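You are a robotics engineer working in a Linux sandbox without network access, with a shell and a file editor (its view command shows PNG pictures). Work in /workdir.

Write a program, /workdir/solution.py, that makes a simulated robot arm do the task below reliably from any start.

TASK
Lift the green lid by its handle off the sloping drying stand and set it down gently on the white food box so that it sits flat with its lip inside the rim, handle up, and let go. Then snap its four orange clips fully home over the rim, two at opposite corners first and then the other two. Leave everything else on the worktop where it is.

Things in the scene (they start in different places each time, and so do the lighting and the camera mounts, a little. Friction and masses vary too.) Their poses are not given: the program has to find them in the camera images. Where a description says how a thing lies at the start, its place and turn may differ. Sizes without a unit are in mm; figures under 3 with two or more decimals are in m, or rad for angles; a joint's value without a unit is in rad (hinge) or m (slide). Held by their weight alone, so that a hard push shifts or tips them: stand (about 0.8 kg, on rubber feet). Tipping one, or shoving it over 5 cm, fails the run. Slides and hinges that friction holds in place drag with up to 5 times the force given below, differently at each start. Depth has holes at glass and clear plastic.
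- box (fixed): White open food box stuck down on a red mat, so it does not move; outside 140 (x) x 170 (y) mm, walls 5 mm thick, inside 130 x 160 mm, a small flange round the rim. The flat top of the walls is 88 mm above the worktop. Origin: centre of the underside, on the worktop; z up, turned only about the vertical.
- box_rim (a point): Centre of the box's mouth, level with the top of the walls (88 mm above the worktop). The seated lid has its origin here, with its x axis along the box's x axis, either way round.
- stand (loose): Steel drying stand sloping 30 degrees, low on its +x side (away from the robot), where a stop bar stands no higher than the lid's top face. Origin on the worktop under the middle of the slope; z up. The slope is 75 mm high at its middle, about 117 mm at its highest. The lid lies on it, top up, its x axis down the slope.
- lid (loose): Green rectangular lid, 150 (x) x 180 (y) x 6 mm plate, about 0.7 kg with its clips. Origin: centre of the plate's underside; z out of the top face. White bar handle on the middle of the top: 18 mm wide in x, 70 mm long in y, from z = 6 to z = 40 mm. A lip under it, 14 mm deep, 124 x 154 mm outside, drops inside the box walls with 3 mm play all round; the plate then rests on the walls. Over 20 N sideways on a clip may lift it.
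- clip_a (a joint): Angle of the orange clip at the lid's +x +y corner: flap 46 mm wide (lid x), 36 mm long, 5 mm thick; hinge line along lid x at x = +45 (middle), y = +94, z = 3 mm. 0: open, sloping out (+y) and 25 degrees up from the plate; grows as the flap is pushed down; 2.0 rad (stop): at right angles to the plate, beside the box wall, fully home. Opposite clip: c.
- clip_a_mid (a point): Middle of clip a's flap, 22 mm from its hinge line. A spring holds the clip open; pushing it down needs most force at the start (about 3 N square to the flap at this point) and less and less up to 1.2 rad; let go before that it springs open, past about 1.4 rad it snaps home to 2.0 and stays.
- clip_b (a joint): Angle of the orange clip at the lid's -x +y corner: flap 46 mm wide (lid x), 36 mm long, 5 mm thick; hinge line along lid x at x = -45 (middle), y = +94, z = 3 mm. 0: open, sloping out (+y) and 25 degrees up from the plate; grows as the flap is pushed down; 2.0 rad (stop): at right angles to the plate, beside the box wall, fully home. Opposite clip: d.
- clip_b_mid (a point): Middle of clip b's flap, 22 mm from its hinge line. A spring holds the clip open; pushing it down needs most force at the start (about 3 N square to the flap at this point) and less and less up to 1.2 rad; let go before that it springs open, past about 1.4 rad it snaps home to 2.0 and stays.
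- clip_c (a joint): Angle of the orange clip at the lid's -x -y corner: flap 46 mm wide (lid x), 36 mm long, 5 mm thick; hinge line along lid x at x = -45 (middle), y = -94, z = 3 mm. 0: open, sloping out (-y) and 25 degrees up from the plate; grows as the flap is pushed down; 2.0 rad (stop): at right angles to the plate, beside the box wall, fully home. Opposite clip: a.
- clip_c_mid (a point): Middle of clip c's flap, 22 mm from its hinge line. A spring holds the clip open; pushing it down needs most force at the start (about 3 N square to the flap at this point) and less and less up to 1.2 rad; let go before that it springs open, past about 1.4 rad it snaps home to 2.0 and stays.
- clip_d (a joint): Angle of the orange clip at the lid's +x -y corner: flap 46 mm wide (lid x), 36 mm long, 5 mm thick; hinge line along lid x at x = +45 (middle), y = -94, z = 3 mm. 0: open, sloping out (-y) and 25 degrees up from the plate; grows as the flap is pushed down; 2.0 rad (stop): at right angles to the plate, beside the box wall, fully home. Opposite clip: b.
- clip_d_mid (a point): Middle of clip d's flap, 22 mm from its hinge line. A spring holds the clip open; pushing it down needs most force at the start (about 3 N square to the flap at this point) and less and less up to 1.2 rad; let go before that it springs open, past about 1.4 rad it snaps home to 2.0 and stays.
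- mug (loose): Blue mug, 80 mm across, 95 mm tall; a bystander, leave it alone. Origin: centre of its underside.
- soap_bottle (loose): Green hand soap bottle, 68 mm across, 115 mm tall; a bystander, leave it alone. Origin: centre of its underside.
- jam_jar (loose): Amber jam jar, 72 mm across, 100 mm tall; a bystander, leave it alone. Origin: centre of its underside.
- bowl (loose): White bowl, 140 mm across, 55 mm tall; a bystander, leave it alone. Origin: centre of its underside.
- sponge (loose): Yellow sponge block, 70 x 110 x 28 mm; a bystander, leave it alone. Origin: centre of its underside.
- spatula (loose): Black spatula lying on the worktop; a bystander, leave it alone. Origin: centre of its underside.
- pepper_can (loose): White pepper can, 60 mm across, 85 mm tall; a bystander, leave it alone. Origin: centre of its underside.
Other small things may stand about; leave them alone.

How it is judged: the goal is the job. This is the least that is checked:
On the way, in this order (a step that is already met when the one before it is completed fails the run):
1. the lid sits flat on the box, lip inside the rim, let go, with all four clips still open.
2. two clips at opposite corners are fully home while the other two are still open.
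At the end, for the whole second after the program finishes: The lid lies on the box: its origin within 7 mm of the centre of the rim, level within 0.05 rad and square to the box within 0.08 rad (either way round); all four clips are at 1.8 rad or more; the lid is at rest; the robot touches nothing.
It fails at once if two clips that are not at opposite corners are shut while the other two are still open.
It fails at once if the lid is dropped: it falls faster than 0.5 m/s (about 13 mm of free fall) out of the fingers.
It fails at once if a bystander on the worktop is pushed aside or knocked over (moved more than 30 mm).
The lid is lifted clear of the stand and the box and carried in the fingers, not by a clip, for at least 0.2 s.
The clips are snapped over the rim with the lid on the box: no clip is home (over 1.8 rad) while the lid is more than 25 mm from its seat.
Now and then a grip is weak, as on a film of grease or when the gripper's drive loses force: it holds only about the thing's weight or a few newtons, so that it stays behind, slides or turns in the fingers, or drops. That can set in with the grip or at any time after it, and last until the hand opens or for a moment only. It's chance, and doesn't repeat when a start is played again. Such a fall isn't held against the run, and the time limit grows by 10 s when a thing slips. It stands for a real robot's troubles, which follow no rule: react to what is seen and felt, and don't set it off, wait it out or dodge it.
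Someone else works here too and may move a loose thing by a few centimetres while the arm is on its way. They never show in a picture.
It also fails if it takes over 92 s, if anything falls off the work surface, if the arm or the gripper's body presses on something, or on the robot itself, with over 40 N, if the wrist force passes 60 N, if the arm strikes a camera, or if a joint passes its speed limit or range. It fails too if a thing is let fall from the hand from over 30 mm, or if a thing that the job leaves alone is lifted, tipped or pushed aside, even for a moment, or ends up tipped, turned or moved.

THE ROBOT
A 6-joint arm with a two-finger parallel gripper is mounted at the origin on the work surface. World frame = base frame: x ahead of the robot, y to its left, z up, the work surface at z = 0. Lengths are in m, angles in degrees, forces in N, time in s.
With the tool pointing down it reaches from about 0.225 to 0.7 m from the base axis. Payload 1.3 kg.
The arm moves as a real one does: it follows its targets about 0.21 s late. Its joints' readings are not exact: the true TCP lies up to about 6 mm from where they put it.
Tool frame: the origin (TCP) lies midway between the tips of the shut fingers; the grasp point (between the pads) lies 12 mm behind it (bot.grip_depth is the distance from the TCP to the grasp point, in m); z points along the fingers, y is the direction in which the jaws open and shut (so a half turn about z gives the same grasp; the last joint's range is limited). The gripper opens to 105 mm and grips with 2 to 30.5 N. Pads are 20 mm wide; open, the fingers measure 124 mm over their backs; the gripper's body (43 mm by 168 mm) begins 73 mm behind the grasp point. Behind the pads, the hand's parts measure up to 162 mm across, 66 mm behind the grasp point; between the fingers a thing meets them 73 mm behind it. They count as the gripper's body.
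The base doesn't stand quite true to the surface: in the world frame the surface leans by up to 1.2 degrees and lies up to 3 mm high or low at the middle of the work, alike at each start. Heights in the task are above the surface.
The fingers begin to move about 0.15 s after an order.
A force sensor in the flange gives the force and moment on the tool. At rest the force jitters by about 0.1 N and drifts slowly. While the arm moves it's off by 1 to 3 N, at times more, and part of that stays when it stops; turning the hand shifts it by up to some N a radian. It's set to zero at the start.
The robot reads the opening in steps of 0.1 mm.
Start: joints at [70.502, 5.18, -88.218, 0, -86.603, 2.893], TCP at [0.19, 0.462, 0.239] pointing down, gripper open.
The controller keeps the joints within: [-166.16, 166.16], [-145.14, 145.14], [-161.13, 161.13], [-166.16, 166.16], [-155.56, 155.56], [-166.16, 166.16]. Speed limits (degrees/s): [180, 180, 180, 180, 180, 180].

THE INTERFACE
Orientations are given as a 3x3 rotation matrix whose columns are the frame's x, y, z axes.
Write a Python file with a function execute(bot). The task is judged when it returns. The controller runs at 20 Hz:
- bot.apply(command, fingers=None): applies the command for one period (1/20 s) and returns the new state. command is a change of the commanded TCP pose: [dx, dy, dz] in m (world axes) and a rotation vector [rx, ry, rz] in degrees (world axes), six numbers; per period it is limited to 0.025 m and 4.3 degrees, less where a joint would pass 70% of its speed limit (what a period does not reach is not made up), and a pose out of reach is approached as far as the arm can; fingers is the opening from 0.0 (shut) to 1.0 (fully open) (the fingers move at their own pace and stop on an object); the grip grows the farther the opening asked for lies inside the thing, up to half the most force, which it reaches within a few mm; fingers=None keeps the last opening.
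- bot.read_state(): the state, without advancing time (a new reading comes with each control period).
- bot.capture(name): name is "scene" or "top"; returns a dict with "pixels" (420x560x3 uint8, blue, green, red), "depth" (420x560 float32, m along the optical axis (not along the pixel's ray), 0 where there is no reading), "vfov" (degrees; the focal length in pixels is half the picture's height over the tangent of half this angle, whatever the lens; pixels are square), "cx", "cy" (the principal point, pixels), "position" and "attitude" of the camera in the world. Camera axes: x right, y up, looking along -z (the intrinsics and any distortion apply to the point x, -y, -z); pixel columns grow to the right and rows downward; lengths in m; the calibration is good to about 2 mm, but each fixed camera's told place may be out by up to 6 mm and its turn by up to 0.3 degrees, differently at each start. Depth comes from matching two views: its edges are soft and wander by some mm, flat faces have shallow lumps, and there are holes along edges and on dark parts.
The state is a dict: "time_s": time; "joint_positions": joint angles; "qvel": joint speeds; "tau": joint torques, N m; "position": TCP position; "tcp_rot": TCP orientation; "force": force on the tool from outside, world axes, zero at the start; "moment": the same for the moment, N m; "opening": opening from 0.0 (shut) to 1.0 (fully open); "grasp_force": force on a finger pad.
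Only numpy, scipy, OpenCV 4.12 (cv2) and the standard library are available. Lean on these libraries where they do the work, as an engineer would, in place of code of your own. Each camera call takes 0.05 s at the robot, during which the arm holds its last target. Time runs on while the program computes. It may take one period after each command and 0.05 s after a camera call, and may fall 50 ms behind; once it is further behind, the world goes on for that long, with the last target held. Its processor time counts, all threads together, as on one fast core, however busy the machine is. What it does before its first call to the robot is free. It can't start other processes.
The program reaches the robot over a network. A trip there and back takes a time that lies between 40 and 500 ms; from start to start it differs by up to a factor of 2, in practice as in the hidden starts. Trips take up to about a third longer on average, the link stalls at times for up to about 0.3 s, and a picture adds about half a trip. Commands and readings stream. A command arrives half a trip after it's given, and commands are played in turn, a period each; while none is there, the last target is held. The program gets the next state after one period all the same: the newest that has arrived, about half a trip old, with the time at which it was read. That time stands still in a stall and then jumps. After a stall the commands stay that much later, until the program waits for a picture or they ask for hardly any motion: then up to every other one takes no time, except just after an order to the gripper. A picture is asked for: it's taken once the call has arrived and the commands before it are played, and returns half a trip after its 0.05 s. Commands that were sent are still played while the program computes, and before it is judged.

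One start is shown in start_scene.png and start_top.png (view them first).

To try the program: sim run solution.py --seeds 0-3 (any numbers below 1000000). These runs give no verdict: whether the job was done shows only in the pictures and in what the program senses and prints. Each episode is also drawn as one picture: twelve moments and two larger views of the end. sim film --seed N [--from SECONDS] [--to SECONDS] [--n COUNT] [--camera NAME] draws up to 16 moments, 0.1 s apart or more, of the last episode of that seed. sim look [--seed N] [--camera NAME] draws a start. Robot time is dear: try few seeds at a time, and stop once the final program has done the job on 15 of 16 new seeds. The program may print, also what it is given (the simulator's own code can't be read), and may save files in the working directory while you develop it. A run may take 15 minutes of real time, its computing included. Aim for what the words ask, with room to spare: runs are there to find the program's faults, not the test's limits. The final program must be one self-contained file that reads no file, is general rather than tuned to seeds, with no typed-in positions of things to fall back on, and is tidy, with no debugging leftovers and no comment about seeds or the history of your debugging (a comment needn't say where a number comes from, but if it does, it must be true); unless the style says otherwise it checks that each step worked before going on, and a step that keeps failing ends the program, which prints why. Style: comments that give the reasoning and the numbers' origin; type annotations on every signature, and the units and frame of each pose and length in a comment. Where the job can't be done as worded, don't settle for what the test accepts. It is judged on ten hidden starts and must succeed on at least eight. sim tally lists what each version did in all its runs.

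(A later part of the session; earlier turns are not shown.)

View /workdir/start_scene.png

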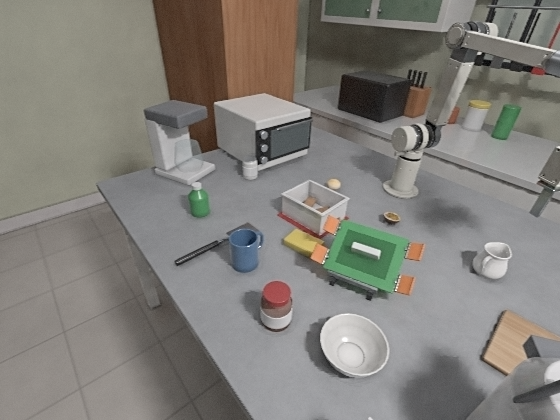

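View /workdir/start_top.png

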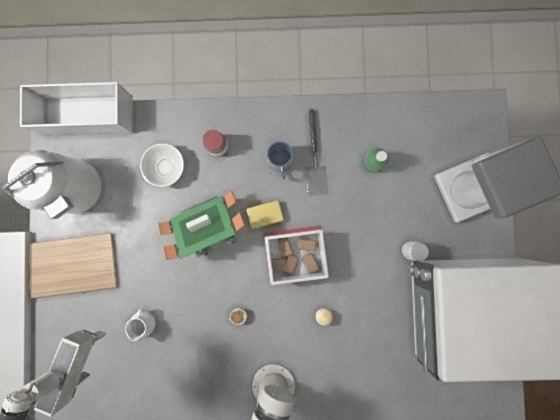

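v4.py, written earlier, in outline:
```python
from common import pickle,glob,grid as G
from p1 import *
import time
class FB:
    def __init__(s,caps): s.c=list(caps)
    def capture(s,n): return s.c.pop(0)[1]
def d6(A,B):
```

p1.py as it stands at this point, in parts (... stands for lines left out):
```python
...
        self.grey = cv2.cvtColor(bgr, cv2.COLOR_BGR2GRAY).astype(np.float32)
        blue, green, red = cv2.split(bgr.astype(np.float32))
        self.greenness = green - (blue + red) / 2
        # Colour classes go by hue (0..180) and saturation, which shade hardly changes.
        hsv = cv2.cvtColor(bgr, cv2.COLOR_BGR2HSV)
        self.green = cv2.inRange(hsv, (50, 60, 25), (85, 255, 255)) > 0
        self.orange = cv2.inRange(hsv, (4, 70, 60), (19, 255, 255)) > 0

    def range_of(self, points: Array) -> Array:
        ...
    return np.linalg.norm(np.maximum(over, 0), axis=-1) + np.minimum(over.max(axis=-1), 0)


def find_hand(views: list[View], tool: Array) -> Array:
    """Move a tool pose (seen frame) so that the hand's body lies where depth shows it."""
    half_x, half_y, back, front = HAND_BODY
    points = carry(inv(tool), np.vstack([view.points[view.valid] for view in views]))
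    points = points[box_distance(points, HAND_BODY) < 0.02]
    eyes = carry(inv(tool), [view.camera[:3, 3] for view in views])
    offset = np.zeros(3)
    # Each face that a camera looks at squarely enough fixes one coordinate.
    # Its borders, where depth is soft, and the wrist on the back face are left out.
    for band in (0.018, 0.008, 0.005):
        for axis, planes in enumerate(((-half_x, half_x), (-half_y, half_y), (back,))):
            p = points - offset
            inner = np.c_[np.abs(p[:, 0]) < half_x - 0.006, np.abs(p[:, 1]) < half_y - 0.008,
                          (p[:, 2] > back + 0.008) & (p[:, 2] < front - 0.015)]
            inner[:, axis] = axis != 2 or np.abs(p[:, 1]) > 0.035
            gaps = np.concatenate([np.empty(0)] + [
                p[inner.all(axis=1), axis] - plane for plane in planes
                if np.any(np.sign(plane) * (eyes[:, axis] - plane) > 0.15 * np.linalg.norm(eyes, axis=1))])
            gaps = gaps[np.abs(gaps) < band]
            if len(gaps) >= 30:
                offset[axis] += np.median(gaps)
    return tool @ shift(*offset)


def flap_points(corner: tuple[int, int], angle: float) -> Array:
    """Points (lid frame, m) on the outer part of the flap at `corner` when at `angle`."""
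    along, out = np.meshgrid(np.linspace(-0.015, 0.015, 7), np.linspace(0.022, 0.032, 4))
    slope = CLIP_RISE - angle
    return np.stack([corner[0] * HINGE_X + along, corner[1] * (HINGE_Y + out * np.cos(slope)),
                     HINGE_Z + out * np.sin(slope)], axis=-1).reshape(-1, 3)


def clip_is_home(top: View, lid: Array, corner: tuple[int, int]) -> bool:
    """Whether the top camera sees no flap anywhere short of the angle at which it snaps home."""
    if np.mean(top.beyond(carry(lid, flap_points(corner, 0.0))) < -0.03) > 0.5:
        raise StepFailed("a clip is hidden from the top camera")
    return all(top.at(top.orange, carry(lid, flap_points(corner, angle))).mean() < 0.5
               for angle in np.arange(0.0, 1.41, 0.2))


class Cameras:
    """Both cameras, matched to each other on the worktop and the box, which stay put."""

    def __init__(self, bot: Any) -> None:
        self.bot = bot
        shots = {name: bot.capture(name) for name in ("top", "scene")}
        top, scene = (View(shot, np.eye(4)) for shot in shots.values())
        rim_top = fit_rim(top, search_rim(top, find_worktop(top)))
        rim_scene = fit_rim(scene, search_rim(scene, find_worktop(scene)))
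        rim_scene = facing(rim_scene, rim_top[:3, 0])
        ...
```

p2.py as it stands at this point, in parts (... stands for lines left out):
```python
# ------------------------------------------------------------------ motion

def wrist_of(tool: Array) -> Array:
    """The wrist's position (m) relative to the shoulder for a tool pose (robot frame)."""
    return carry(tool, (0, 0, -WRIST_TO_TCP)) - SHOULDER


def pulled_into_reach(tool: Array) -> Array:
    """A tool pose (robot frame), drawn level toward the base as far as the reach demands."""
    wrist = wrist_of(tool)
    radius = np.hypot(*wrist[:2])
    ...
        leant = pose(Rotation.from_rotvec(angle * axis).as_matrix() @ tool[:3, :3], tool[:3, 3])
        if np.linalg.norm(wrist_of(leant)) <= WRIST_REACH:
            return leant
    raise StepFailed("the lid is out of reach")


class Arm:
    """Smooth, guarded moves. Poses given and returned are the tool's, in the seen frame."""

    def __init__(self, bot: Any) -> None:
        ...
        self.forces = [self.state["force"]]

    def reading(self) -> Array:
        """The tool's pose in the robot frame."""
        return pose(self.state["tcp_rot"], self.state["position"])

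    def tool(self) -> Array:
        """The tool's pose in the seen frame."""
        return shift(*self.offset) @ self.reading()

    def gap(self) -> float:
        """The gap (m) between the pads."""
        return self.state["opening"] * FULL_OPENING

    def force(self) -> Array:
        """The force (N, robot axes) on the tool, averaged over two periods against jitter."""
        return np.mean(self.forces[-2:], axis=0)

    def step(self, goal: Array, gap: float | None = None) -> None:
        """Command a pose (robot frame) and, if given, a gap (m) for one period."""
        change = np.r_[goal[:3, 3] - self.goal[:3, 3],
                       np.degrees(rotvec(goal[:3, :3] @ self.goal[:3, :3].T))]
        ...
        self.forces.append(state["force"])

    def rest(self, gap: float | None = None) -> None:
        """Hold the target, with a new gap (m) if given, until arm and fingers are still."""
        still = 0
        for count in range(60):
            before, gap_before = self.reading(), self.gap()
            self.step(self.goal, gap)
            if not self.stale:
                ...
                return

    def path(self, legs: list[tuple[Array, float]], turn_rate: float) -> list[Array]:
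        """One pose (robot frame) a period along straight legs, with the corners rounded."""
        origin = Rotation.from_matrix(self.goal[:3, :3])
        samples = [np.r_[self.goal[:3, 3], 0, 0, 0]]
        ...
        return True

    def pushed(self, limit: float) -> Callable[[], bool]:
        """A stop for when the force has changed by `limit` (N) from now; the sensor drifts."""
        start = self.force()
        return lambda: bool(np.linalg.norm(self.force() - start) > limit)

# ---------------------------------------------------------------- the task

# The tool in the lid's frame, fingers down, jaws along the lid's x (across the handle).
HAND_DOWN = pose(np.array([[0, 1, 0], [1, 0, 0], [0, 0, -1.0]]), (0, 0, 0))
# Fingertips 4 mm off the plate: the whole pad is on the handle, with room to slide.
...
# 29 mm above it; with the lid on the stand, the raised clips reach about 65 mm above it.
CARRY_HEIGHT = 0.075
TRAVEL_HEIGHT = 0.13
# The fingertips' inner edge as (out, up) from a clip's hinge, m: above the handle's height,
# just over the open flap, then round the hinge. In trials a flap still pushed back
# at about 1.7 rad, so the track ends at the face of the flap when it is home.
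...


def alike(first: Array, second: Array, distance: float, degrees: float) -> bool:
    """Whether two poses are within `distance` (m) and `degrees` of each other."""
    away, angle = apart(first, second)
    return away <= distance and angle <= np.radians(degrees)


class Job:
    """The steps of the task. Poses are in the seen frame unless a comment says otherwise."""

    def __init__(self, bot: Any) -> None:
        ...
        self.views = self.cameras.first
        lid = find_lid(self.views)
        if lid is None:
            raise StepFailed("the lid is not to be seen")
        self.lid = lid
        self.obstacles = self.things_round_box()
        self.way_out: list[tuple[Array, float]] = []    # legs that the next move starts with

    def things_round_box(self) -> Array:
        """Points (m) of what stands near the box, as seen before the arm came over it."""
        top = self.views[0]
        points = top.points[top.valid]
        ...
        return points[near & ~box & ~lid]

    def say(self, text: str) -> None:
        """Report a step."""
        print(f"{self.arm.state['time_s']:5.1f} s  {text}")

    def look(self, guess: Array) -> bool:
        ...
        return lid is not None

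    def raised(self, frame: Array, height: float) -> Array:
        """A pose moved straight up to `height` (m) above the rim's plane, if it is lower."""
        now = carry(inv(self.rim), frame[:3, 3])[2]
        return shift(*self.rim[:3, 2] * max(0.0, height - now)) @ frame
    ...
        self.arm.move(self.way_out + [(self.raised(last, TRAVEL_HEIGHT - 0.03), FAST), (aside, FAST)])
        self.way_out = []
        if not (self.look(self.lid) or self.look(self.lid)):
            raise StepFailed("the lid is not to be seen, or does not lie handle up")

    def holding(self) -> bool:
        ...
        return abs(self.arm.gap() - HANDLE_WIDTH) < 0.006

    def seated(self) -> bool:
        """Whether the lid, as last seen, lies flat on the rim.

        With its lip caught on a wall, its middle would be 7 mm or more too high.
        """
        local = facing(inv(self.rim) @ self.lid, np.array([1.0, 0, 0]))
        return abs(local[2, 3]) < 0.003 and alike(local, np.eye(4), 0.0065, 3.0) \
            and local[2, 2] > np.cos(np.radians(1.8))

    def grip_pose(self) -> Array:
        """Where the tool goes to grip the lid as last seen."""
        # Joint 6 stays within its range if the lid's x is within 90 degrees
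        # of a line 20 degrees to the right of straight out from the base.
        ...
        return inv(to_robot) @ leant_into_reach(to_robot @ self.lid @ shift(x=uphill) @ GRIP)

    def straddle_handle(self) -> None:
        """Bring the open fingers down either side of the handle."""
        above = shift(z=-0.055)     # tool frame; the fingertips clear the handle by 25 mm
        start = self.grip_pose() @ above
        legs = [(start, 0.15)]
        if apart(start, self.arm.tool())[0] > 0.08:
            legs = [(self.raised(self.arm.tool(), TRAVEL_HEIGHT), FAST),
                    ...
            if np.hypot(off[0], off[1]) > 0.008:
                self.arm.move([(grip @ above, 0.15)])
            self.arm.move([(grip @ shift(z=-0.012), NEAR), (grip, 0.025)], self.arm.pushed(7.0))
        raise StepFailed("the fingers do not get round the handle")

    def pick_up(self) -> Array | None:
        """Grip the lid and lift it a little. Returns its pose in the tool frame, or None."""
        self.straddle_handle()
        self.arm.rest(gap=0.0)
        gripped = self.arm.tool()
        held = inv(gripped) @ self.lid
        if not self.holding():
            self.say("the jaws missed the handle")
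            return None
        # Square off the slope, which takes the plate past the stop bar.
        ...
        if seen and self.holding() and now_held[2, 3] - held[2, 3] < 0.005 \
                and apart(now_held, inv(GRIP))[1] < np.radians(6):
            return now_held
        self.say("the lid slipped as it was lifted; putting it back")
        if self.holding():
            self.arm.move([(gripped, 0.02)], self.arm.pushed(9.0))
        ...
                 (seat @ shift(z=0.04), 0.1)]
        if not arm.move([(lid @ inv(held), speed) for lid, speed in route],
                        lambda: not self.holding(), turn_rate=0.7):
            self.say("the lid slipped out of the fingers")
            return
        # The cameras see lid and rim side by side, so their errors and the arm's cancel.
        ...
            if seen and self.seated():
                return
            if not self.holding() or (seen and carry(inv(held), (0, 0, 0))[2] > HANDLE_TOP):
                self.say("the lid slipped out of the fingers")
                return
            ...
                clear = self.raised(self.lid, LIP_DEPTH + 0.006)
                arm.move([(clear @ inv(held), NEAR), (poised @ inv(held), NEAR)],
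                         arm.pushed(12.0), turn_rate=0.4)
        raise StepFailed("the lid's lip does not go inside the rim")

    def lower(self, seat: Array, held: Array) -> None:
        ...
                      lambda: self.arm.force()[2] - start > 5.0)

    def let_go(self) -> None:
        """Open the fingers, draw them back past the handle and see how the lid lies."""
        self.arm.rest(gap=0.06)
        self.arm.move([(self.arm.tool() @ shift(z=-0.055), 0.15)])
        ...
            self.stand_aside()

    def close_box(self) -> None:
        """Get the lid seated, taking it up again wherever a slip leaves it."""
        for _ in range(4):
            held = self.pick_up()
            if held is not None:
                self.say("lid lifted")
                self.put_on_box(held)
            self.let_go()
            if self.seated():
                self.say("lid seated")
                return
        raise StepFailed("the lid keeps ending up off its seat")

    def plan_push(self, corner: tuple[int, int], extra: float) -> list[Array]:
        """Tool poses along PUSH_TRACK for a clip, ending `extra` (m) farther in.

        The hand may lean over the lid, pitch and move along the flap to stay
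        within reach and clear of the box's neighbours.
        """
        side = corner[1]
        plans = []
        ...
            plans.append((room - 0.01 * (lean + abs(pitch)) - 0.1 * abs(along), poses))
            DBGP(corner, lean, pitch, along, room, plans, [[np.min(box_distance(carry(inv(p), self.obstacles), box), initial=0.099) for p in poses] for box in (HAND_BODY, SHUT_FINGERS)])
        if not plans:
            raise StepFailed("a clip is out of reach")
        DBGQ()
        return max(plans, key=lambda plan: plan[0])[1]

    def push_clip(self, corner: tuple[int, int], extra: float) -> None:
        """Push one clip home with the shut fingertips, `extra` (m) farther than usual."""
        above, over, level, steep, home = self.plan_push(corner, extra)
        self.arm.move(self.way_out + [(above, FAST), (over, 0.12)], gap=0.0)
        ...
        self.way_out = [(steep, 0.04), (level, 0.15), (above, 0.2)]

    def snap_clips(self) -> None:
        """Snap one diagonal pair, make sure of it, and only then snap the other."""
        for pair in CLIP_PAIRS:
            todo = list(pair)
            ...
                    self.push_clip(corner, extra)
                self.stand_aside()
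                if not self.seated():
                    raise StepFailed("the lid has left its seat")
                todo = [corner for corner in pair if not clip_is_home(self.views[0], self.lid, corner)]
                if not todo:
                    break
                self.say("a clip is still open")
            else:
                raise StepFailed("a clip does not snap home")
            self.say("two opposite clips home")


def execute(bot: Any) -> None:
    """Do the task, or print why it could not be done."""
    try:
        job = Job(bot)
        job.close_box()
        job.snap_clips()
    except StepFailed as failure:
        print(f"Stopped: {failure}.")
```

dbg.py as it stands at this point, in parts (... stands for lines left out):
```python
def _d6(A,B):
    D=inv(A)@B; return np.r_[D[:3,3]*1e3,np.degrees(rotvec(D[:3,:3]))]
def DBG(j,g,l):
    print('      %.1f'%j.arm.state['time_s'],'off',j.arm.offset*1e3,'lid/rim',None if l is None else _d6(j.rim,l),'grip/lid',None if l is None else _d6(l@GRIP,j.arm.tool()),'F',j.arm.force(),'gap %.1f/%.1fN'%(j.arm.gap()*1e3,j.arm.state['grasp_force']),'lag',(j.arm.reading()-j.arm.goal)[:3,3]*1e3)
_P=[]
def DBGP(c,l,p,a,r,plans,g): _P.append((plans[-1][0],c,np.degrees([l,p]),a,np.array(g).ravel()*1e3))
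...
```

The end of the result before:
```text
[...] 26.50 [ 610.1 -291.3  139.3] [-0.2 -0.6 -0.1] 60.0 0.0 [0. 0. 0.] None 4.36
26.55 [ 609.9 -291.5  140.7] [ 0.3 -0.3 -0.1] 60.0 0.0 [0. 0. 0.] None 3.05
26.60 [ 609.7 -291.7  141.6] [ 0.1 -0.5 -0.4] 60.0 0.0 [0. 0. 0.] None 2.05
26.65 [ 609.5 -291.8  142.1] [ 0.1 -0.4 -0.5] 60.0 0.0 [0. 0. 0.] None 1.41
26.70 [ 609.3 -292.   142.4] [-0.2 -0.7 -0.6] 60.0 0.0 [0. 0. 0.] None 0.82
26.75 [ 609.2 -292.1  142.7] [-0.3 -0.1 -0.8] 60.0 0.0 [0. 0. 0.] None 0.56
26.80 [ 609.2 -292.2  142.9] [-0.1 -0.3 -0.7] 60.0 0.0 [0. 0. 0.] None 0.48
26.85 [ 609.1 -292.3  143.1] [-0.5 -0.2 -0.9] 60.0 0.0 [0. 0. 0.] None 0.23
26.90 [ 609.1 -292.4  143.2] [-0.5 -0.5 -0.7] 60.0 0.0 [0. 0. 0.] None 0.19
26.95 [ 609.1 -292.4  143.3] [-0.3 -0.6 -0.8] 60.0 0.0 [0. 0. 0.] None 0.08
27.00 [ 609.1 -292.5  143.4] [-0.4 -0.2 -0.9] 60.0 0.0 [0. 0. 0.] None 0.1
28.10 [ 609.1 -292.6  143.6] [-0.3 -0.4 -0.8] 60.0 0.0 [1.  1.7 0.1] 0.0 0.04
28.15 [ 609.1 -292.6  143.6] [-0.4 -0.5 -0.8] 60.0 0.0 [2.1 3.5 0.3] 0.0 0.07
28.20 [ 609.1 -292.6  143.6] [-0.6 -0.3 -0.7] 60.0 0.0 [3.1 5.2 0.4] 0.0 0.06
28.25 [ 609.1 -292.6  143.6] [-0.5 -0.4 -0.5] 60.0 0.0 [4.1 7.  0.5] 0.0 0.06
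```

```bash
cd /workdir; cat > v12.py <<'E'
from common import load,glob
from dev import *
from v4 import FB
for f in sorted(glob.glob('data/[gh]_*.pkl'))+['data/r_218176816.pkl']:
    d=load(f);C=Cameras(FB(d['caps']));lid=find_lid(C.first);v=C.first[0];hsv=cv2.cvtColor(d['caps'][0][1]['pixels'],cv2.COLOR_BGR2HSV)
    o=[np.array([np.median(v.at(hsv[...,i],carry(lid,flap_points(k,0)))) for i in range(3)]) for p in CLIP_PAIRS for k in p]
    P=carry(inv(C.rim),v.points);m=(abs(P[...,0])<.1)&(abs(P[...,1])<.115)&((abs(P[...,0])>.07)|(abs(P[...,1])>.085))&(hsv[...,1]>90)&((hsv[...,0]<12)|(hsv[...,0]>170))
    g=v.at(hsv[...,1],carry(lid,outline((.062,.077),.006)[0]));gh=v.at(hsv[...,0],carry(lid,outline((.062,.077),.006)[0]))
    print(*o,'mat',np.percentile((hsv[m][:,0]+90.)%180-90,[10,50,90]) if m.any() else 0,'green',np.percentile(gh,[5,95]),np.percentile(g,[5,50]))
E
python v12.py
```

```text
[ 10.  124.  192.5] [ 11. 105. 233.] [ 10.  126.5 191. ] [ 11. 100. 229.] mat [0. 1. 1.] green [64. 65.] [81. 86.]
[  9.  127.5 122. ] [ 10.  128.  184.5] [ 10. 132. 127.] [ 10.  122.5 179. ] mat [1. 2. 2.] green [64. 65.] [88. 94.]
[ 10.  127.  183.5] [ 11. 103. 231.] [ 10. 123. 169.] [ 11.  99. 230.] mat 0 green [64. 65.] [81. 86.]
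[  9.  121.5 182. ] [ 10.   85.5 236. ] [  9. 121. 193.] [ 10.  93. 232.] mat [1. 2. 3.] green [64. 65.] [87. 91.]
[  9.  133.5 148. ] [  9.  123.5 210. ] [  8.  132.5 150. ] [  9.  118.5 211. ] mat [0. 0. 1.] green [65. 66.] [90. 96.]
[  9.  129.  127.5] [  9.  123.  208.5] [  9.  136.5 119.5] [  9.  114.5 205. ] mat [0. 1. 1.] green [64. 66.] [83. 88.]
[  8.  111.5 196.5] [  9.  79. 239.] [  8. 113. 199.] [  9.  81. 232.] mat [0. 0. 1.] green [65. 66.] [66. 73.]
[  8.5 114.  153. ] [  8.5 120.  211.5] [  9.  117.  158.5] [  8.  115.5 210.5] mat 0 green [65. 66.] [80. 83.]
[ 10.  120.  140.5] [ 10.  118.  180.5] [ 10. 120. 144.] [ 10.  118.5 175.5] mat [-1. -1.  2.] green [65. 66.] [88. 93.]
[  8.  109.5 147. ] [  9.  105.  213.5] [  8.  109.  150.5] [  9.  102.  197.5] mat [-1.  0.  0.] green [64. 65.] [69. 76.]
[ 10. 127. 151.] [ 11. 109. 224.] [ 10. 123. 158.] [ 11. 107. 217.] mat [-1. 10. 11.] green [66. 67.] [86.55 91.  ]
[  8.  109.5 147. ] [  9.  105.  213.5] [  8.  109.  150.5] [  9.  102.  197.5] mat [-1.  0.  0.] green [64. 65.] [69. 76.]
```

```bash
cd /workdir; python - <<'E'
s=open('p1.py').read()
s=s.replace("""        # Colour classes go by hue (0..180) and saturation, which shade hardly changes.
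""","""        # Hues (0..180) measured in the pictures: lid 65, clips 8 to 11, red mat up to 3.
        # Strong light brings the saturation of lid and clips down to about 65.
""")
s=s.replace("(50, 60, 25), (85, 255, 255)","(52, 42, 25), (78, 255, 255)").replace("(4, 70, 60), (19, 255, 255)","(5, 45, 50), (17, 255, 255)")
a=s.index("def find_hand"); b=s.index("def flap_points")
s=s[:a]+'''def find_hand(views: list[View], tool: Array) -> Array:
    """Move a tool pose (seen frame) so that the hand's body lies where depth shows it.

    Each face of the body fixes one coordinate; one that no camera sees is left as it is.
    """
    half_x, half_y, back, front = HAND_BODY
    faces = ((0, half_x), (0, -half_x), (1, half_y), (1, -half_y), (2, back))
    sightings = []      # (axis, the face's coordinate, one camera's points near the body)
    for view in views:
        points = carry(inv(tool), view.points[view.valid])
        points = points[np.abs(points).max(axis=1) < 0.2]
        points = points[box_distance(points, HAND_BODY) < 0.02]
        eye = carry(inv(tool), view.camera[:3, 3])
        # Depth is no good on a face seen at less than about 12 degrees.
        sightings += [(axis, plane, points) for axis, plane in faces
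                      if np.sign(plane) * (eye[axis] - plane) > 0.2 * np.linalg.norm(eye)]
    offset = np.zeros(3)
    for band in (0.018, 0.008, 0.005):      # from the stated errors together down to the noise
        gaps: list[list[float]] = [[], [], []]
        for axis, plane, points in sightings:
            p = points - offset
            # Leave out the face's borders, where depth is soft, and the wrist on the back.
            inner = np.c_[np.abs(p[:, 0]) < half_x - 0.006, np.abs(p[:, 1]) < half_y - 0.008,
                          (p[:, 2] > back + 0.008) & (p[:, 2] < front - 0.015)]
            inner[:, axis] = np.abs(p[:, axis] - plane) < band
            keep = inner.all(axis=1) & ((axis != 2) | (np.abs(p[:, 1]) > 0.035))
            gaps[axis].extend(p[keep, axis] - plane)
        offset += [np.median(gap) if len(gap) >= 30 else 0.0 for gap in gaps]
    return tool @ shift(*offset)


'''+s[b:]
a=s.index("def clip_is_home"); b=s.index("class Cameras")
s=s[:a]+'''def clip_is_home(top: View, lid: Array, corner: tuple[int, int]) -> bool:
    """Whether the top camera sees no flap at any angle short of home.

    Seen from above, a flap that is home hangs under its hinge, inside all the points tried.
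    """
    if np.mean(top.beyond(carry(lid, flap_points(corner, 0.0))) < -0.03) > 0.5:
        raise StepFailed("a clip is hidden from the top camera")
    for angle in np.arange(0.0, 1.41, 0.2):
        points = carry(lid, flap_points(corner, angle))
        # The depth test keeps something orange down on the worktop from passing for a flap.
        if np.mean(top.at(top.orange, points) & (top.beyond(points) < 0.05)) > 0.5:
            return False
    return True


'''+s[b:]
open('p1.py','w').write(s)
E
cat > p2.py <<'E'


# ------------------------------------------------------------------ motion

Leg = tuple[Array, float]       # a tool pose (seen frame) and the speed (m/s) to go there at


def wrist_of(tool: Array) -> Array:
    """The wrist's position (m) relative to the shoulder for a tool pose (robot frame)."""
    return carry(tool, (0, 0, -WRIST_TO_TCP)) - SHOULDER


def pulled_into_reach(tool: Array) -> Array:
    """A tool pose (robot frame), drawn level toward the base as far as the reach demands."""
    wrist = wrist_of(tool)
    radius = np.hypot(*wrist[:2])
    excess = max(0.0, radius - np.sqrt(WRIST_REACH ** 2 - wrist[2] ** 2))
    return shift(*(-excess * wrist[:2] / radius)) @ tool


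class Arm:
    """Smooth, guarded moves. Poses given and returned are the tool's, in the seen frame."""

    def __init__(self, bot: Any) -> None:
        self.bot = bot
        self.state = bot.read_state()
        self.previous = self.state
        self.offset = np.zeros(3)       # seen frame minus robot frame near the hand, m
        self.goal = self.reading()      # the commanded pose, robot frame
        self.stale = 0                  # periods since the last new reading

    def reading(self) -> Array:
        """The tool's pose in the robot frame."""
        return pose(self.state["tcp_rot"], self.state["position"])

    def tool(self) -> Array:
        """The tool's pose in the seen frame."""
        return shift(*self.offset) @ self.reading()

    def gap(self) -> float:
        """The gap (m) between the pads."""
        return self.state["opening"] * FULL_OPENING

    def force(self) -> Array:
        """The force (N, robot axes) on the tool, averaged over two periods against jitter."""
        return (self.state["force"] + self.previous["force"]) / 2

    def pushed(self, limit: float) -> Callable[[], bool]:
        """A stop for when the force has changed by `limit` (N) from now; the sensor drifts."""
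        start = self.force()
        return lambda: bool(np.linalg.norm(self.force() - start) > limit)

    def reaches(self, tool: Array) -> bool:
        """Whether the arm is long enough for a pose."""
        return bool(np.linalg.norm(wrist_of(shift(*-self.offset) @ tool)) <= WRIST_REACH)

    def leant_into_reach(self, tool: Array) -> Array:
        """A pose, with the hand leant toward the base about its TCP as the reach demands."""
        axis = np.cross(tool[:3, 3], (0, 0, 1))
        axis /= np.linalg.norm(axis)
        for angle in np.radians(np.arange(0, 15.1, 0.5)):
            leant = pose(Rotation.from_rotvec(angle * axis).as_matrix() @ tool[:3, :3], tool[:3, 3])
            if self.reaches(leant):
                return leant
        raise StepFailed("the lid is out of reach")

    def backed_off(self, tool: Array, distance: float) -> Array:
        """A pose `distance` (m) back along the fingers; if out of reach, nearer and higher."""
        back = shift(*-self.offset) @ tool @ shift(z=-distance)
        pulled = pulled_into_reach(back)
        lost = (pulled - back)[:3, 3] @ tool[:3, 2]
        return shift(*self.offset) @ pulled_into_reach(shift(z=max(0.0, lost / -tool[2, 2])) @ pulled)

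    def step(self, goal: Array, gap: float | None = None) -> None:
        """Command a pose (robot frame) and, if given, a gap (m) for one period."""
        change = np.r_[goal[:3, 3] - self.goal[:3, 3],
                       np.degrees(rotvec(goal[:3, :3] @ self.goal[:3, :3].T))]
        state = self.bot.apply(change, fingers=None if gap is None else gap / FULL_OPENING)
        self.stale = 0 if state["time_s"] > self.state["time_s"] else self.stale + 1
        self.goal, self.previous, self.state = goal, self.state, state

    def rest(self, gap: float | None = None, stop: Callable[[], bool] | None = None) -> bool:
        """Hold the target, with a new gap (m) if given, until arm and fingers are still.

        Returns False if `stop` fired first.
        """
        still = 0
        for count in range(60):
            self.step(self.goal, gap)
            if stop and stop():
                return False
            if self.stale:
                continue
            moved = max(np.linalg.norm(self.state["position"] - self.previous["position"]),
                        abs(self.state["opening"] - self.previous["opening"]) * FULL_OPENING)
            still = still + 1 if moved < 1.5e-4 else 0
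            # An order takes up to about half a second to show in the readings, more in a stall.
            there = np.linalg.norm(self.state["position"] - self.goal[:3, 3]) < 0.003 or count >= 14
            gripped = gap is None or abs(self.gap() - gap) < 0.002 \
                or (gap < self.gap() and self.state["grasp_force"] > 1)
            if count >= 8 and still >= 2 and there and gripped:
                break
        return True

    def path(self, legs: list[Leg], turn_rate: float) -> list[Array]:
        """One pose (robot frame) a period along straight legs, with the corners rounded."""
        origin = Rotation.from_matrix(self.goal[:3, :3])
        samples = [np.r_[self.goal[:3, 3], 0, 0, 0]]
        for target, speed in legs:
            end = np.r_[target[:3, 3] - self.offset, rotvec(target[:3, :3] @ self.goal[:3, :3].T)]
            span = end - samples[-1]
            duration = max(np.linalg.norm(span[:3]) / speed, np.linalg.norm(span[3:]) / turn_rate)
            samples += list(np.linspace(samples[-1], end, int(duration / PERIOD) + 2)[1:])
        # A running mean over 0.35 s keeps accelerations near 1 m/s^2 at the top speed.
        padded = np.pad(samples, ((3, 3), (0, 0)), mode="edge")
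        smooth = ndimage.uniform_filter1d(padded, 7, axis=0, mode="nearest")[1:]
        rotations = (Rotation.from_rotvec(smooth[:, 3:]) * origin).as_matrix()
        return [pulled_into_reach(pose(rot, pos)) for rot, pos in zip(rotations, smooth[:, :3])]

    def move(self, legs: list[Leg], stop: Callable[[], bool] | None = None,
             gap: float | None = None, turn_rate: float = 1.0, touching: bool = False) -> bool:
        """Follow legs, turning at up to `turn_rate` (rad/s), and come to rest.

        `touching` says that the move may end pressed against something.
        Returns False if `stop` ended it early.
        """
        for goal in self.path(legs, turn_rate):
            while stop and 2 <= self.stale < 20:    # never press on blind in a stall
                self.step(self.goal, gap)
            self.step(goal, gap)
            if stop and stop():
                break
        else:
            if self.rest(stop=stop):
                # The controller drops what a period cannot do, which only the readings show.
                if not touching:
                    self.goal = self.reading()
                return True
        self.ease()
        return False

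    def ease(self) -> None:
        """Take the target back to where the arm was read to be, so that it stops pressing."""
        for goal in self.path([(self.tool(), 0.2)], 1.0):
            self.step(goal)
        self.rest()


# ---------------------------------------------------------------- the task

# The tool in the lid's frame, fingers down, jaws along the lid's x (across the handle).
HAND_DOWN = pose(np.array([[0, 1, 0], [1, 0, 0], [0, 0, -1.0]]), (0, 0, 0))
# Fingertips 4 mm off the plate: the whole pad is on the handle, with room to slide.
GRIP = shift(z=PLATE_TOP + 0.004) @ HAND_DOWN
STAND_OFF = 0.055       # m back from the grip, where the fingertips clear the handle by 25 mm
FAST, CARRY, NEAR = 0.3, 0.2, 0.06      # speeds, m/s
# Heights above the rim's plane, m. The stand (117 mm) is the tallest thing to be crossed:
# the carried lid's lip clears it by 32 mm, and the empty hand clears it with the lid on.
CARRY_HEIGHT = 0.075
TRAVEL_HEIGHT = 0.13
# The fingertips' inner edge as (out, up) from a clip's hinge, m: above the handle's height,
# just over the open flap, then round the hinge. The lid gives way by its 3 mm of play,
# so the track ends 1.5 mm inside the face of a flap that is home.
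PUSH_TRACK = ((0.014, 0.060), (0.014, 0.026), (0.014, -0.006), (0.011, -0.022), (0.001, -0.028))
CLIP_PAIRS = (((1, 1), (-1, -1)), ((-1, 1), (1, -1)))   # signs of x and y: a, c and b, d


def alike(first: Array, second: Array, distance: float, degrees: float = 180.0) -> bool:
    """Whether two poses are within `distance` (m) and `degrees` of each other."""
    change = inv(first) @ second
    return bool(np.linalg.norm(change[:3, 3]) <= distance
                and np.linalg.norm(rotvec(change[:3, :3])) <= np.radians(degrees))


class Job:
    """The steps of the task. Poses are in the seen frame unless a comment says otherwise."""

    def __init__(self, bot: Any) -> None:
        self.arm = Arm(bot)
        self.cameras = Cameras(bot)
        self.rim = self.cameras.rim
        self.views = self.cameras.first
        lid = find_lid(self.views)
        if lid is None:
            lid = find_lid(self.cameras.look())
        if lid is None:
            raise StepFailed("the lid is not to be seen")
        self.lid = lid                  # as last seen
        self.obstacles = self.things_round_box()
        self.way_out: list[Leg] = []    # legs that take the fingers away from the last clip

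    def things_round_box(self) -> Array:
        """Points (m) of what stands near the box, as seen before the arm came over it."""
        top = self.views[0]
        points = top.points[top.valid]
        x, y, z = carry(inv(self.rim), points).T
        near = (np.abs(x) < 0.2) & (np.abs(y) < 0.25) & (z > -0.04) & (z < 0.2)
        box = (np.abs(x) < FLANGE_HALF[0] + 0.015) & (np.abs(y) < FLANGE_HALF[1] + 0.015)
        lid = np.all(np.abs(carry(inv(self.lid), points)) < (0.09, 0.145, 0.05), axis=1)
        return points[near & ~box & ~lid]

    def say(self, text: str) -> None:
        """Report a step."""
        print(f"{self.arm.state['time_s']:5.1f} s  {text}")

    def look(self, guess: Array) -> bool:
        """With the arm at rest, find the lid anew. If it is not seen, keep `guess` and say False."""
        self.views = self.cameras.look()
        lid = find_lid(self.views, guess)
        self.lid = guess if lid is None else lid
        return lid is not None

    def locate_hand(self) -> None:
        """Match the arm's readings to the last pictures; each is out by some mm on its own."""
        hand = find_hand(self.views, self.arm.tool())
        self.arm.offset = hand[:3, 3] - self.arm.reading()[:3, 3]

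    def raised(self, frame: Array, height: float) -> Array:
        """A pose moved straight up to `height` (m) above the rim's plane, if it is lower."""
        now = carry(inv(self.rim), frame[:3, 3])[2]
        return shift(*self.rim[:3, 2] * max(0.0, height - now)) @ frame

    def stand_aside(self) -> None:
        """Swing the empty hand out of both cameras' view of the lid, and look."""
        # To the left, where the arm started: that side is free, and it is
        # behind the lid for the scene camera. 0.45 rad clears the open clips.
        bearing = np.arctan2(self.lid[1, 3], self.lid[0, 3]) + 0.45
        aside = shift(0.42 * np.cos(bearing), 0.42 * np.sin(bearing)) @ HAND_DOWN
        clear = self.way_out[-1][0] if self.way_out else self.arm.tool()
        self.arm.move(self.way_out + [(self.raised(clear, CARRY_HEIGHT), FAST),
                                      (self.raised(aside, TRAVEL_HEIGHT), FAST)])
        self.way_out = []
        if not (self.look(self.lid) or self.look(self.lid)):
            raise StepFailed("the lid is not to be seen, or does not lie handle up")

    def jaws_empty(self) -> bool:
        """Whether the jaws have shut farther than the handle would let them."""
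        return self.arm.gap() < HANDLE_WIDTH - 0.006

    def seated(self) -> bool:
        """Whether the lid, as last seen, lies flat on the rim.

        With its lip caught on a wall it would be about 7 mm high and tilted by 5 degrees.
        """
        off = facing(inv(self.rim) @ self.lid, np.array([1.0, 0, 0]))
        return bool(abs(off[2, 3]) < 0.003 and off[2, 2] > np.cos(np.radians(2.0))
                    and alike(off, np.eye(4), 0.0065, 4.0))

    def grip_pose(self) -> Array:
        """Where the tool goes to grip the lid as last seen."""
        # Joint 6 stays within its range if the lid's x is within 90 degrees
        # of a line 20 degrees to the right of straight out from the base.
        self.lid = facing(self.lid, carry(turn("z", np.radians(-20)), self.lid[:3, 3] * [1, 1, 0]))
        # Err 1 mm up the stand's slope: the jaws then draw the lid off the stop bar
        # and do not shove the stand.
        return self.arm.leant_into_reach(self.lid @ shift(x=0.002 * self.lid[2, 0]) @ GRIP)

    def go_above_handle(self) -> None:
        """Bring the open hand to its stand-off from the handle, over everything if it is far."""
        above = self.arm.backed_off(self.grip_pose(), STAND_OFF)
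        legs = [(above, 0.15)]
        if not alike(above, self.arm.tool(), 0.06, 30.0):
            legs = [(self.raised(self.arm.tool(), TRAVEL_HEIGHT), FAST),
                    (self.raised(above, TRAVEL_HEIGHT), FAST)] + legs
        if not alike(above, self.arm.tool(), 0.012, 5.0):
            self.arm.move(legs, gap=FULL_OPENING)

    def straddle_handle(self) -> None:
        """Bring the open fingers down either side of the handle.

        The lid may be moved at any time, so the last step is always a look.
        """
        arm = self.arm
        self.go_above_handle()
        lowered = False
        for _ in range(6):
            seen = self.look(self.lid)
            self.locate_hand()
            grip = self.grip_pose()
            if seen and alike(grip, arm.tool(), 0.004, 3.0):
                return
            # The open jaws have room for a small correction; a large one goes over the top.
            if lowered and not (seen and alike(grip, arm.tool(), 0.015, 10.0)):
                self.say("the handle is not between the fingers")
                arm.move([(arm.backed_off(arm.tool(), STAND_OFF), 0.15)])
                lowered = False
            if not seen:
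                self.stand_aside()
                self.go_above_handle()
                continue
            legs = [(grip, 0.03)]
            if not lowered:
                self.go_above_handle()
                legs = [(grip @ shift(z=-0.012), NEAR)] + legs
            arm.move(legs, arm.pushed(7.0), touching=True)
            lowered = True
        raise StepFailed("the fingers do not get round the handle")

    def pick_up(self) -> Array | None:
        """Grip the lid and lift it a little.

        Returns its pose in the tool frame, or None with the lid resting where it was.
        """
        arm = self.arm
        self.straddle_handle()
        gripped = arm.tool()
        held = inv(gripped) @ self.lid
        arm.rest(gap=0.0)
        if self.jaws_empty() or arm.gap() > HANDLE_WIDTH + 0.012:
            self.say("the jaws missed the handle")
            return None
        # Square off the slope, which takes the plate past the stop bar.
        arm.move([(shift(*self.lid[:3, 2] * 0.02) @ gripped, NEAR)])
        seen = self.look(arm.tool() @ held)
        now_held = inv(arm.tool()) @ self.lid
        slid = now_held[2, 3] - held[2, 3]
        # The pads square the handle up, so the turn is judged against the ideal grip.
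        if seen and not self.jaws_empty() and slid < 0.005 and alike(now_held, inv(GRIP), 0.02, 8.0):
            return now_held
        self.say("the lid slipped as it was lifted; putting it back")
        if not self.jaws_empty():
            arm.move([(gripped, 0.025)], arm.pushed(9.0), touching=True)
        return None

    def route(self, seat: Array) -> list[Leg]:
        """Poses for the lid in the hand, from where it is to just over its seat, with speeds."""
        if np.linalg.norm(carry(inv(seat), self.lid[:3, 3])[:2]) < 0.02:
            poised = LIP_DEPTH + 0.006
            return [(self.raised(self.lid, poised), NEAR), (seat @ shift(z=poised), NEAR)]
        # Rise, turn level, cross, and stop high enough for a lid that has slid in the fingers.
        return [(self.raised(self.lid, CARRY_HEIGHT - 0.02), 0.12),
                (self.raised(pose(seat[:3, :3], self.lid[:3, 3]), CARRY_HEIGHT), 0.12),
                (seat @ shift(z=CARRY_HEIGHT), CARRY), (seat @ shift(z=0.04), 0.1)]

    def lower(self, seat: Array, held: Array) -> None:
        """Lower the lid (`held`: tool frame) until the box takes most of its 7 N of weight."""
        arm = self.arm
        height = carry(inv(seat), self.lid[:3, 3])[2]
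        # Slow from where the lip could meet a wall, slower for the landing.
        legs = [(seat @ shift(z=z) @ inv(held), speed)
                for z, speed in ((LIP_DEPTH + 0.004, 0.04), (0.004, 0.018), (-0.003, 0.01)) if z < height]
        start = arm.force()[2]
        if arm.move(legs, lambda: arm.force()[2] - start > 5.0, touching=True):
            arm.ease()

    def put_on_box(self, held: Array) -> None:
        """Carry the lid (`held`: its pose in the tool frame) to the box and lower it in.

        Returns only once the fingers may open: the lid is seated, or has slipped out of them.
        """
        arm = self.arm
        seat = self.rim
        ready = False
        for _ in range(9):
            if ready:
                self.lower(seat, held)
            else:
                bumped = arm.pushed(20.0)   # turning the hand alone shifts the reading by up to 8 N
                arm.move([(lid @ inv(held), speed) for lid, speed in self.route(seat)],
                         lambda: self.jaws_empty() or bumped(), turn_rate=0.7)
            # The cameras see lid and rim side by side, so their errors and the arm's cancel.
            seen = self.look(arm.tool() @ held)
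            if seen and self.seated():
                return
            held = inv(arm.tool()) @ self.lid
            fingertips = inv(held)[:3, 3]   # lid frame
            if self.jaws_empty() or fingertips[2] > HANDLE_TOP + 0.005:
                self.say("the lid slipped out of the fingers")
                return
            off = inv(seat) @ self.lid
            # Half the lip's 3 mm of play; 1 degree is 1.3 mm at its ends.
            lined_up = alike(shift(z=-off[2, 3]) @ off, np.eye(4), 0.0015, 1.0)
            lip_inside = off[2, 3] < 0.006 and alike(off, np.eye(4), 0.008, 3.0)
            ready = seen and (lined_up or lip_inside)
        raise StepFailed("the lid's lip does not go inside the rim")

    def let_go(self) -> None:
        """Open the fingers, draw them back past the handle and see how the lid lies."""
        self.arm.rest(gap=FULL_OPENING)
        self.arm.move([(self.arm.backed_off(self.arm.tool(), STAND_OFF), 0.15)])
        seen = self.look(self.lid)
        self.locate_hand()
        if not seen:
            self.stand_aside()

    def cover_box(self) -> None:
        """Get the lid seated, taking it up again wherever a slip leaves it."""
        for _ in range(5):
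            held = self.pick_up()
            if held is not None:
                self.say("lid lifted")
                self.put_on_box(held)
            self.let_go()
            if self.seated():
                self.lid = facing(self.lid, self.rim[:3, 0])
                self.say("lid seated and let go")
                return
        raise StepFailed("the lid keeps ending up off its seat")

    def plan_push(self, corner: tuple[int, int], extra: float) -> list[Array]:
        """Tool poses along PUSH_TRACK for a clip, ending `extra` (m) farther in.

        The hand may lean over the lid, pitch and move along the flap to stay
        within reach and clear of the box's neighbours.
        """
        side = corner[1]
        track = np.array(PUSH_TRACK)
        track[-1, 0] -= extra
        plans = []
        for lean, pitch, along in product(np.radians((0, 7, 14)), np.radians((0, -8, -16, 8)),
                                          (0.0, -0.012, 0.012)):
            poses = []
            for out, up in track:
                # Below the hinge, the fingers straighten up so as not to lie on it.
                tilt = min(lean, np.arctan2(max(0.0, out - 0.004), -up))
                edge = shift(corner[0] * HINGE_X + along, side * (HINGE_Y + out), HINGE_Z + up)
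                poses.append(self.lid @ edge @ turn("x", side * tilt) @ shift(y=side * SHUT_FINGERS[0])
                             @ turn("y", pitch) @ HAND_DOWN)
            if all(self.arm.reaches(tool) for tool in poses):
                # 12 mm of room is plenty; given that, the plainest pose wins.
                room = sum(np.min(box_distance(carry(inv(tool), self.obstacles), box), initial=0.012)
                           for tool in poses for box in (HAND_BODY, SHUT_FINGERS))
                plans.append((room - 0.01 * (lean + abs(pitch)) - 0.1 * abs(along), poses))
        if not plans:
            raise StepFailed("a clip is out of reach")
        return max(plans, key=lambda plan: plan[0])[1]

    def push_clip(self, corner: tuple[int, int], extra: float) -> None:
        """Push one clip home with the shut fingertips, `extra` (m) farther than usual."""
        arm = self.arm
        above, over, level, steep, home = self.plan_push(corner, extra)
        arm.move(self.way_out + [(above, FAST), (over, 0.12)], gap=0.0)
        # The spring needs up to about 7 N this near the hinge; 20 N could lift the lid.
        done = arm.move([(level, 0.06), (steep, 0.04), (home, 0.025)], arm.pushed(12.0), touching=True)
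        # Back off before rising, so that the fingers do not drag the flap open again.
        self.way_out = [(steep, 0.04), (level, 0.15)] if done or alike(arm.tool(), home, 0.012) else []
        self.way_out.append((above, 0.2))

    def snap_clips(self) -> None:
        """Snap one diagonal pair, make sure of it, and only then snap the other."""
        for pair in CLIP_PAIRS:
            todo = list(pair)
            for extra in (0.0, 0.002, 0.004):
                for corner in todo:
                    self.push_clip(corner, extra)
                self.stand_aside()
                if not self.seated():
                    raise StepFailed("the lid has left its seat")
                todo = [corner for corner in pair if not clip_is_home(self.views[0], self.lid, corner)]
                if not todo:
                    break
                self.say("a clip is still open")
            else:
                raise StepFailed("a clip does not snap home")
            self.say("two opposite clips home")
        if not all(clip_is_home(self.views[0], self.lid, corner) for corner in CLIP_PAIRS[0]):
            raise StepFailed("a clip has sprung open again")


def execute(bot: Any) -> None:
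    """Do the task, or print why it could not be done."""
    try:
        job = Job(bot)
        job.cover_box()
        job.snap_clips()
        job.say("done")
    except StepFailed as failure:
        print(f"Stopped: {failure}.")
E
cat > dbg.py <<'E'

np.set_printoptions(precision=1,suppress=True,linewidth=170)
def _d6(A,B):
    D=inv(A)@B; return np.r_[D[:3,3]*1e3,np.degrees(rotvec(D[:3,:3]))]
_look=Job.look
def _l(j,g):
    r=_look(j,g); l=j.lid
    print('      %.1f'%j.arm.state['time_s'],r,'off',j.arm.offset*1e3,'lid/rim',_d6(j.rim,l),'grip/lid',_d6(l@GRIP,j.arm.tool()),'F',j.arm.force(),'gap %.1f/%.1fN'%(j.arm.gap()*1e3,j.arm.state['grasp_force']))
    return r
Job.look=_l
_pp=Job.plan_push
def _p(j,c,e):
    P=_pp(j,c,e); g=np.array([np.min(box_distance(carry(inv(p),j.obstacles),b),initial=.099) for b in(HAND_BODY,SHUT_FINGERS) for p in P])*1e3
    if g.min()<15: print('      plan',c,_d6(j.lid,P[1]@inv(HAND_DOWN)),g)
    return P
Job.plan_push=_p
E
cat > mk.sh <<'E'
cat p1.py p2.py > solution.py; cat solution.py dbg.py logw.py > dev.py
E
sh mk.sh; python - <<'E'
from common import load
from dev import *
from v4 import FB
for f in ('data/r_218176816.pkl','data/r_218175881.pkl','data/r_218172459.pkl','data/r_218002466.pkl'):
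  d=load(f);C=Cameras(FB(d['caps']));o=[]
  for k in range(2,16,2):
    vs=[View(c,C.corrections[n]) for n,c,s,i in d['caps'][k:k+2]];s=d['caps'][k][2];T=pose(s['tcp_rot'],s['position'])
    o.append((find_hand(vs,T)-T)[:3,3]*1e3); assert find_lid(vs) is not None
  print(*o)
E
sim run dev.py --seeds 25,14,22
```

```text
[-2.16  1.88 -1.61] [-3.59  2.02 -1.82] [-3.36  2.15 -1.44] [ 1.25  2.61 -5.76] [ 1.02  2.58 -5.94] [ 0.54  3.04 -5.68] [ 2.45  2.03 -5.41]
[-5.12  1.41 -3.08] [-3.73  1.12 -4.04] [-2.84  1.31 -4.59] [-1.95  1.45 -4.1 ] [-1.38  1.17 -4.22] [-1.39  1.3  -4.4 ] [-1.88  2.   -4.25]
[-0.53  1.8  -0.04] [-1.53  2.75  0.59] [-0.77  1.59  0.45] [ 0.75  1.91 -1.73] [ 0.01  1.71 -2.02] [ 0.65  1.49 -1.98] [1.81 2.61 0.29]
[-0.47  2.08 -2.17] [-0.07  1.63 -1.24] [-0.57  1.65 -2.02] [-0.19  1.36 -3.94] [-0.69  1.34 -3.76] [-0.43  1.32 -3.94] [-0.25  1.38 -3.91]
seed 25: ran (67.32 s, 3.98 s of it while the program computed)
  peaks (forces smoothed over 0.04 s; joint_speed as a share of its limit): {'wrist_N': 37.07, 'joint_speed': 0.33}
  printed:
          4.8 True off [0. 0. 0.] lid/rim [ 10.7 399.5  -0.7  -2.4  30.1   7.8] grip/lid [  1.2  -1.2 -56.1  -0.1   0.3   0.2] F [-0.6  0.3  1.2] gap 105.0/0.0N
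          7.2 True off [-5.2 -0.2 -9.9] lid/rim [ 10.9 398.8  -0.7  -2.3  30.    7.9] grip/lid [ 0.7 -1.   0.1  0.1 -0.   0.1] F [-0.5  0.5  1.6] gap 105.0/0.0N
          9.9 True off [-5.4  0.1 -9.2] lid/rim [ 19.1 400.2  17.6  -2.1  30.3   8.1] grip/lid [ 1.   0.4  0.1 -0.1 -0.2  0.4] F [-0.8  0.  -6.5] gap 18.0/15.2N
      9.9 s  lid lifted
          15.0 True off [-5.4  0.1 -9.2] lid/rim [ 2.9  1.7 40.3  0.1 -0.5 -0.4] grip/lid [-0.9 -2.  -0.1  0.4 -0.3 -0.1] F [-0.2  0.7 -5.7] gap 18.0/15.2N
          16.8 True off [-5.4  0.1 -9.2] lid/rim [-0.2 -0.1 19.9  0.1  0.1  0.2] grip/lid [-0.7 -1.8 -0.1  0.2 -0.4  0.1] F [-0.8  0.  -5.7] gap 18.0/15.2N
          20.1 True off [-5.4  0.1 -9.2] lid/rim [ 0.8 -1.   0.8 -0.2 -0.2 -0.2] grip/lid [-0.9 -1.7  0.4  0.2 -0.4 -0. ] F [-2.9  1.8  6.2] gap 18.0/15.2N
          23.0 True off [-5.4  0.1 -9.2] lid/rim [ 0.6 -1.1  0.5 -0.  -0.2 -0.4] grip/lid [  0.3  -1.7 -53.9   0.4  -0.4  -0.2] F [-0.3  0.3  0.2] gap 105.0/0.0N
     23.0 s  lid seated and let go
          plan (-1, -1) [ -33.  -117.7   31.4  -14.     8.    -1. ] [28.6 12.   6.4 10.7 -4.6 12.1  9.9 11.2 12.3 15.8]
          36.5 True off [-3.1 -0.2 -8.5] lid/rim [-0.1  0.2  0.6  0.1 -0.2 -1.8] grip/lid [ 234.7  -44.6 -118.9    0.    -1.    -5.7] F [-0.5 -1.   0.1] gap 0.4/0.0N
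     36.5 s  two opposite clips home
          plan (1, -1) [  57.  -117.7   31.4  -14.    -0.    -0. ] [32.6 23.9 23.4 25.8 16.  66.6 33.9  7.4  6.3 13.7]
          49.0 True off [-3.1 -0.2 -8.5] lid/rim [-0.2 -1.4  0.5 -0.2 -0.2 -0.7] grip/lid [ 237.1  -40.  -120.2   -0.    -0.7   -4.6] F [-0.3  0.1  1.3] gap 0.4/0.0N
     49.0 s  a clip is still open
          plan (1, -1) [  57.  -117.7   31.4  -14.     0.     0. ] [32.5 23.7 22.6 24.8 17.5 67.2 34.8  8.9  6.8 15.9]
          57.0 True off [-3.1 -0.2 -8.5] lid/rim [ 0.3 -3.   0.5  0.1 -0.3 -0.2] grip/lid [ 238.7  -38.2 -119.     0.1   -1.    -4.1] F [-0.3 -0.2  0.6] gap 0.4/0.0N
     57.0 s  a clip is still open
          plan (1, -1) [  57.  -117.7   31.4  -14.     8.    -1. ] [42.6 35.2 31.3 34.2 27.  68.  35.8  9.7  7.1 17.4]
          64.9 True off [-3.1 -0.2 -8.5] lid/rim [ 0.6 -3.7  0.5  0.  -0.1 -0. ] grip/lid [ 238.5  -38.1 -119.1   -0.1   -1.    -3.9] F [-0.3 -1.   0.9] gap 0.4/0.0N
     64.9 s  a clip is still open
    Stopped: a clip does not snap home.
    log data/r_218543895.pkl t=65.5
seed 14: ran (53.25 s, 3.13 s of it while the program computed)
  peaks (forces smoothed over 0.04 s; joint_speed as a share of its limit): {'wrist_N': 9.35, 'joint_speed': 0.42}
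  printed:
          4.3 True off [0. 0. 0.] lid/rim [-34.7 410.   -1.1  -3.7  29.6  13.9] grip/lid [  0.7  -1.2 -55.7   0.2  -0.1  -0.1] F [0.  0.4 0.8] gap 105.0/0.0N
          6.9 True off [-4.9  8.8 -4.4] lid/rim [-34.6 409.7  -1.1  -3.6  29.8  13.9] grip/lid [-0.1 -0.9  0.1 -0.2 -0.   0.1] F [-0.1  0.3  0.2] gap 105.0/0.0N
          9.8 True off [-5.1  6.7 -3.9] lid/rim [-26.3 411.2  17.   -3.5  29.9  14.4] grip/lid [-1.5 -0.3  0.6 -0.2 -0.   0.6] F [-0.9  0.2 -8.3] gap 18.0/15.2N
      9.8 s  lid lifted
          15.1 True off [-5.1  6.7 -3.9] lid/rim [ 4.9  3.1 39.4  0.4 -0.2 -0.6] grip/lid [-4.4 -4.7 -0.6 -0.1 -0.4  0. ] F [ 0.2 -0.2 -8.3] gap 18.0/15.2N
          17.0 True off [-5.1  6.7 -3.9] lid/rim [-0.7 -0.2 20.  -0.1 -0.2  0.2] grip/lid [-4.2 -4.  -0.6  0.1 -0.3  0.3] F [ 0.5  0.2 -7.9] gap 18.0/15.2N
          20.4 True off [-5.1  6.7 -3.9] lid/rim [ 1.5 -0.4  0.5  0.2 -0.2 -0.3] grip/lid [-4.4 -4.2 -0.1  0.1 -0.6 -0. ] F [-3.2  0.6  5.5] gap 18.0/15.3N
          23.6 True off [-5.1  6.7 -3.9] lid/rim [ 1.5 -0.3  0.5  0.2 -0.1 -0.4] grip/lid [ -3.6  -4.7 -54.3   0.1  -0.5  -0.1] F [ 0.5  0.3 -0.6] gap 105.0/0.0N
     23.6 s  lid seated and let go
          37.0 True off [-0.3  5.  -4.8] lid/rim [ 1.   1.   0.3  0.2 -0.1 -1.5] grip/lid [ 226.7 -111.6 -119.     0.1   -1.2    6.8] F [ 0.5  0.1 -0.2] gap 0.4/0.0N
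     37.0 s  two opposite clips home
          50.7 True off [-0.3  5.  -4.8] lid/rim [-0.2  2.5  0.3  0.1  0.   0.1] grip/lid [ 228.9 -104.3 -119.2   -0.    -1.1    8.4] F [ 0.1 -0.3 -0.7] gap 0.4/0.0N
     50.7 s  two opposite clips home
     50.7 s  done
    log data/r_218531922.pkl t=51.4
seed 22: ran (54.98 s, 3.32 s of it while the program computed)
  peaks (forces smoothed over 0.04 s; joint_speed as a share of its limit): {'wrist_N': 8.44, 'joint_speed': 0.43}
  printed:
          5.3 True off [0. 0. 0.] lid/rim [ 78.5 349.5  -1.7   0.8  29.9  -1.5] grip/lid [  0.4  -0.9 -55.6   0.4  -0.2   0. ] F [-0.3  0.1  1. ] gap 105.0/0.0N
          8.1 True off [-0.5  2.3 -1.8] lid/rim [ 78.6 349.4  -1.9   1.   30.2  -1.5] grip/lid [ 0.1 -1.2 -0.1 -0.3 -0.2  0. ] F [-0.9  0.3  1.4] gap 105.0/0.0N
          11.0 True off [-0.2  2.4 -1.4] lid/rim [ 82.4 348.9  16.6   1.2  30.4  -1.4] grip/lid [ 0.5  4.9 -2.  -0.4 -0.3  0.2] F [-0.7 -0.1 -6.8] gap 18.0/15.2N
     11.0 s  lid lifted
          16.1 True off [-0.2  2.4 -1.4] lid/rim [ 2.7  1.8 42.2 -0.5 -0.4 -0. ] grip/lid [-1.3  2.6 -0.4 -0.   0.2  0.2] F [ 0.1 -0.4 -7.1] gap 18.0/15.2N
          18.2 True off [-0.2  2.4 -1.4] lid/rim [-0.   0.1 20.1 -0.1  0.   0.2] grip/lid [-1.6  2.6 -0.4 -0.1  0.3  0.4] F [-0.3 -0.  -7. ] gap 18.0/15.2N
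          21.9 True off [-0.2  2.4 -1.4] lid/rim [ 0.6 -0.6 -0.4 -0.3  0.  -0.4] grip/lid [-1.5  2.8  0.1 -0.3  0.5  0.1] F [-3.3  2.2  6.6] gap 18.0/15.3N
          25.1 True off [-0.2  2.4 -1.4] lid/rim [ 0.7 -0.6 -0.4 -0.1 -0.  -0.2] grip/lid [ -1.7   2.3 -53.9  -0.1   0.4   0.3] F [-0.7 -0.3 -0.2] gap 105.0/0.0N
     25.1 s  lid seated and let go
          38.6 True off [ 0.   4.5 -0.5] lid/rim [ 0.4  0.2 -0.8 -0.  -0.2 -1.7] grip/lid [ 207.4  -55.5 -120.9   -0.1   -0.9  -15.6] F [ 0.1 -1.7  0.2] gap 0.4/0.0N
     38.6 s  two opposite clips home
          plan (1, -1) [  45. -118.   29.    0.   -0.    0.] [37.5 22.  21.7 24.7 34.7 44.4 33.6 14.  12.8 21.3]
          52.2 True off [ 0.   4.5 -0.5] lid/rim [ 0.1  1.4 -0.7 -0.  -0.1 -0.5] grip/lid [ 207.9  -51.2 -120.8   -0.2   -0.9  -14.4] F [ 0.5 -1.3  0.7] gap 0.4/0.0N
     52.2 s  two opposite clips home
     52.2 s  done
    log data/r_218532217.pkl t=53.0
seed 14 drawn, picture: /workdir/pics/film_21_14.png
seed 22 drawn, picture: /workdir/pics/film_21_22.png
seed 25 drawn, picture: /workdir/pics/film_21_25.png
3 run
```

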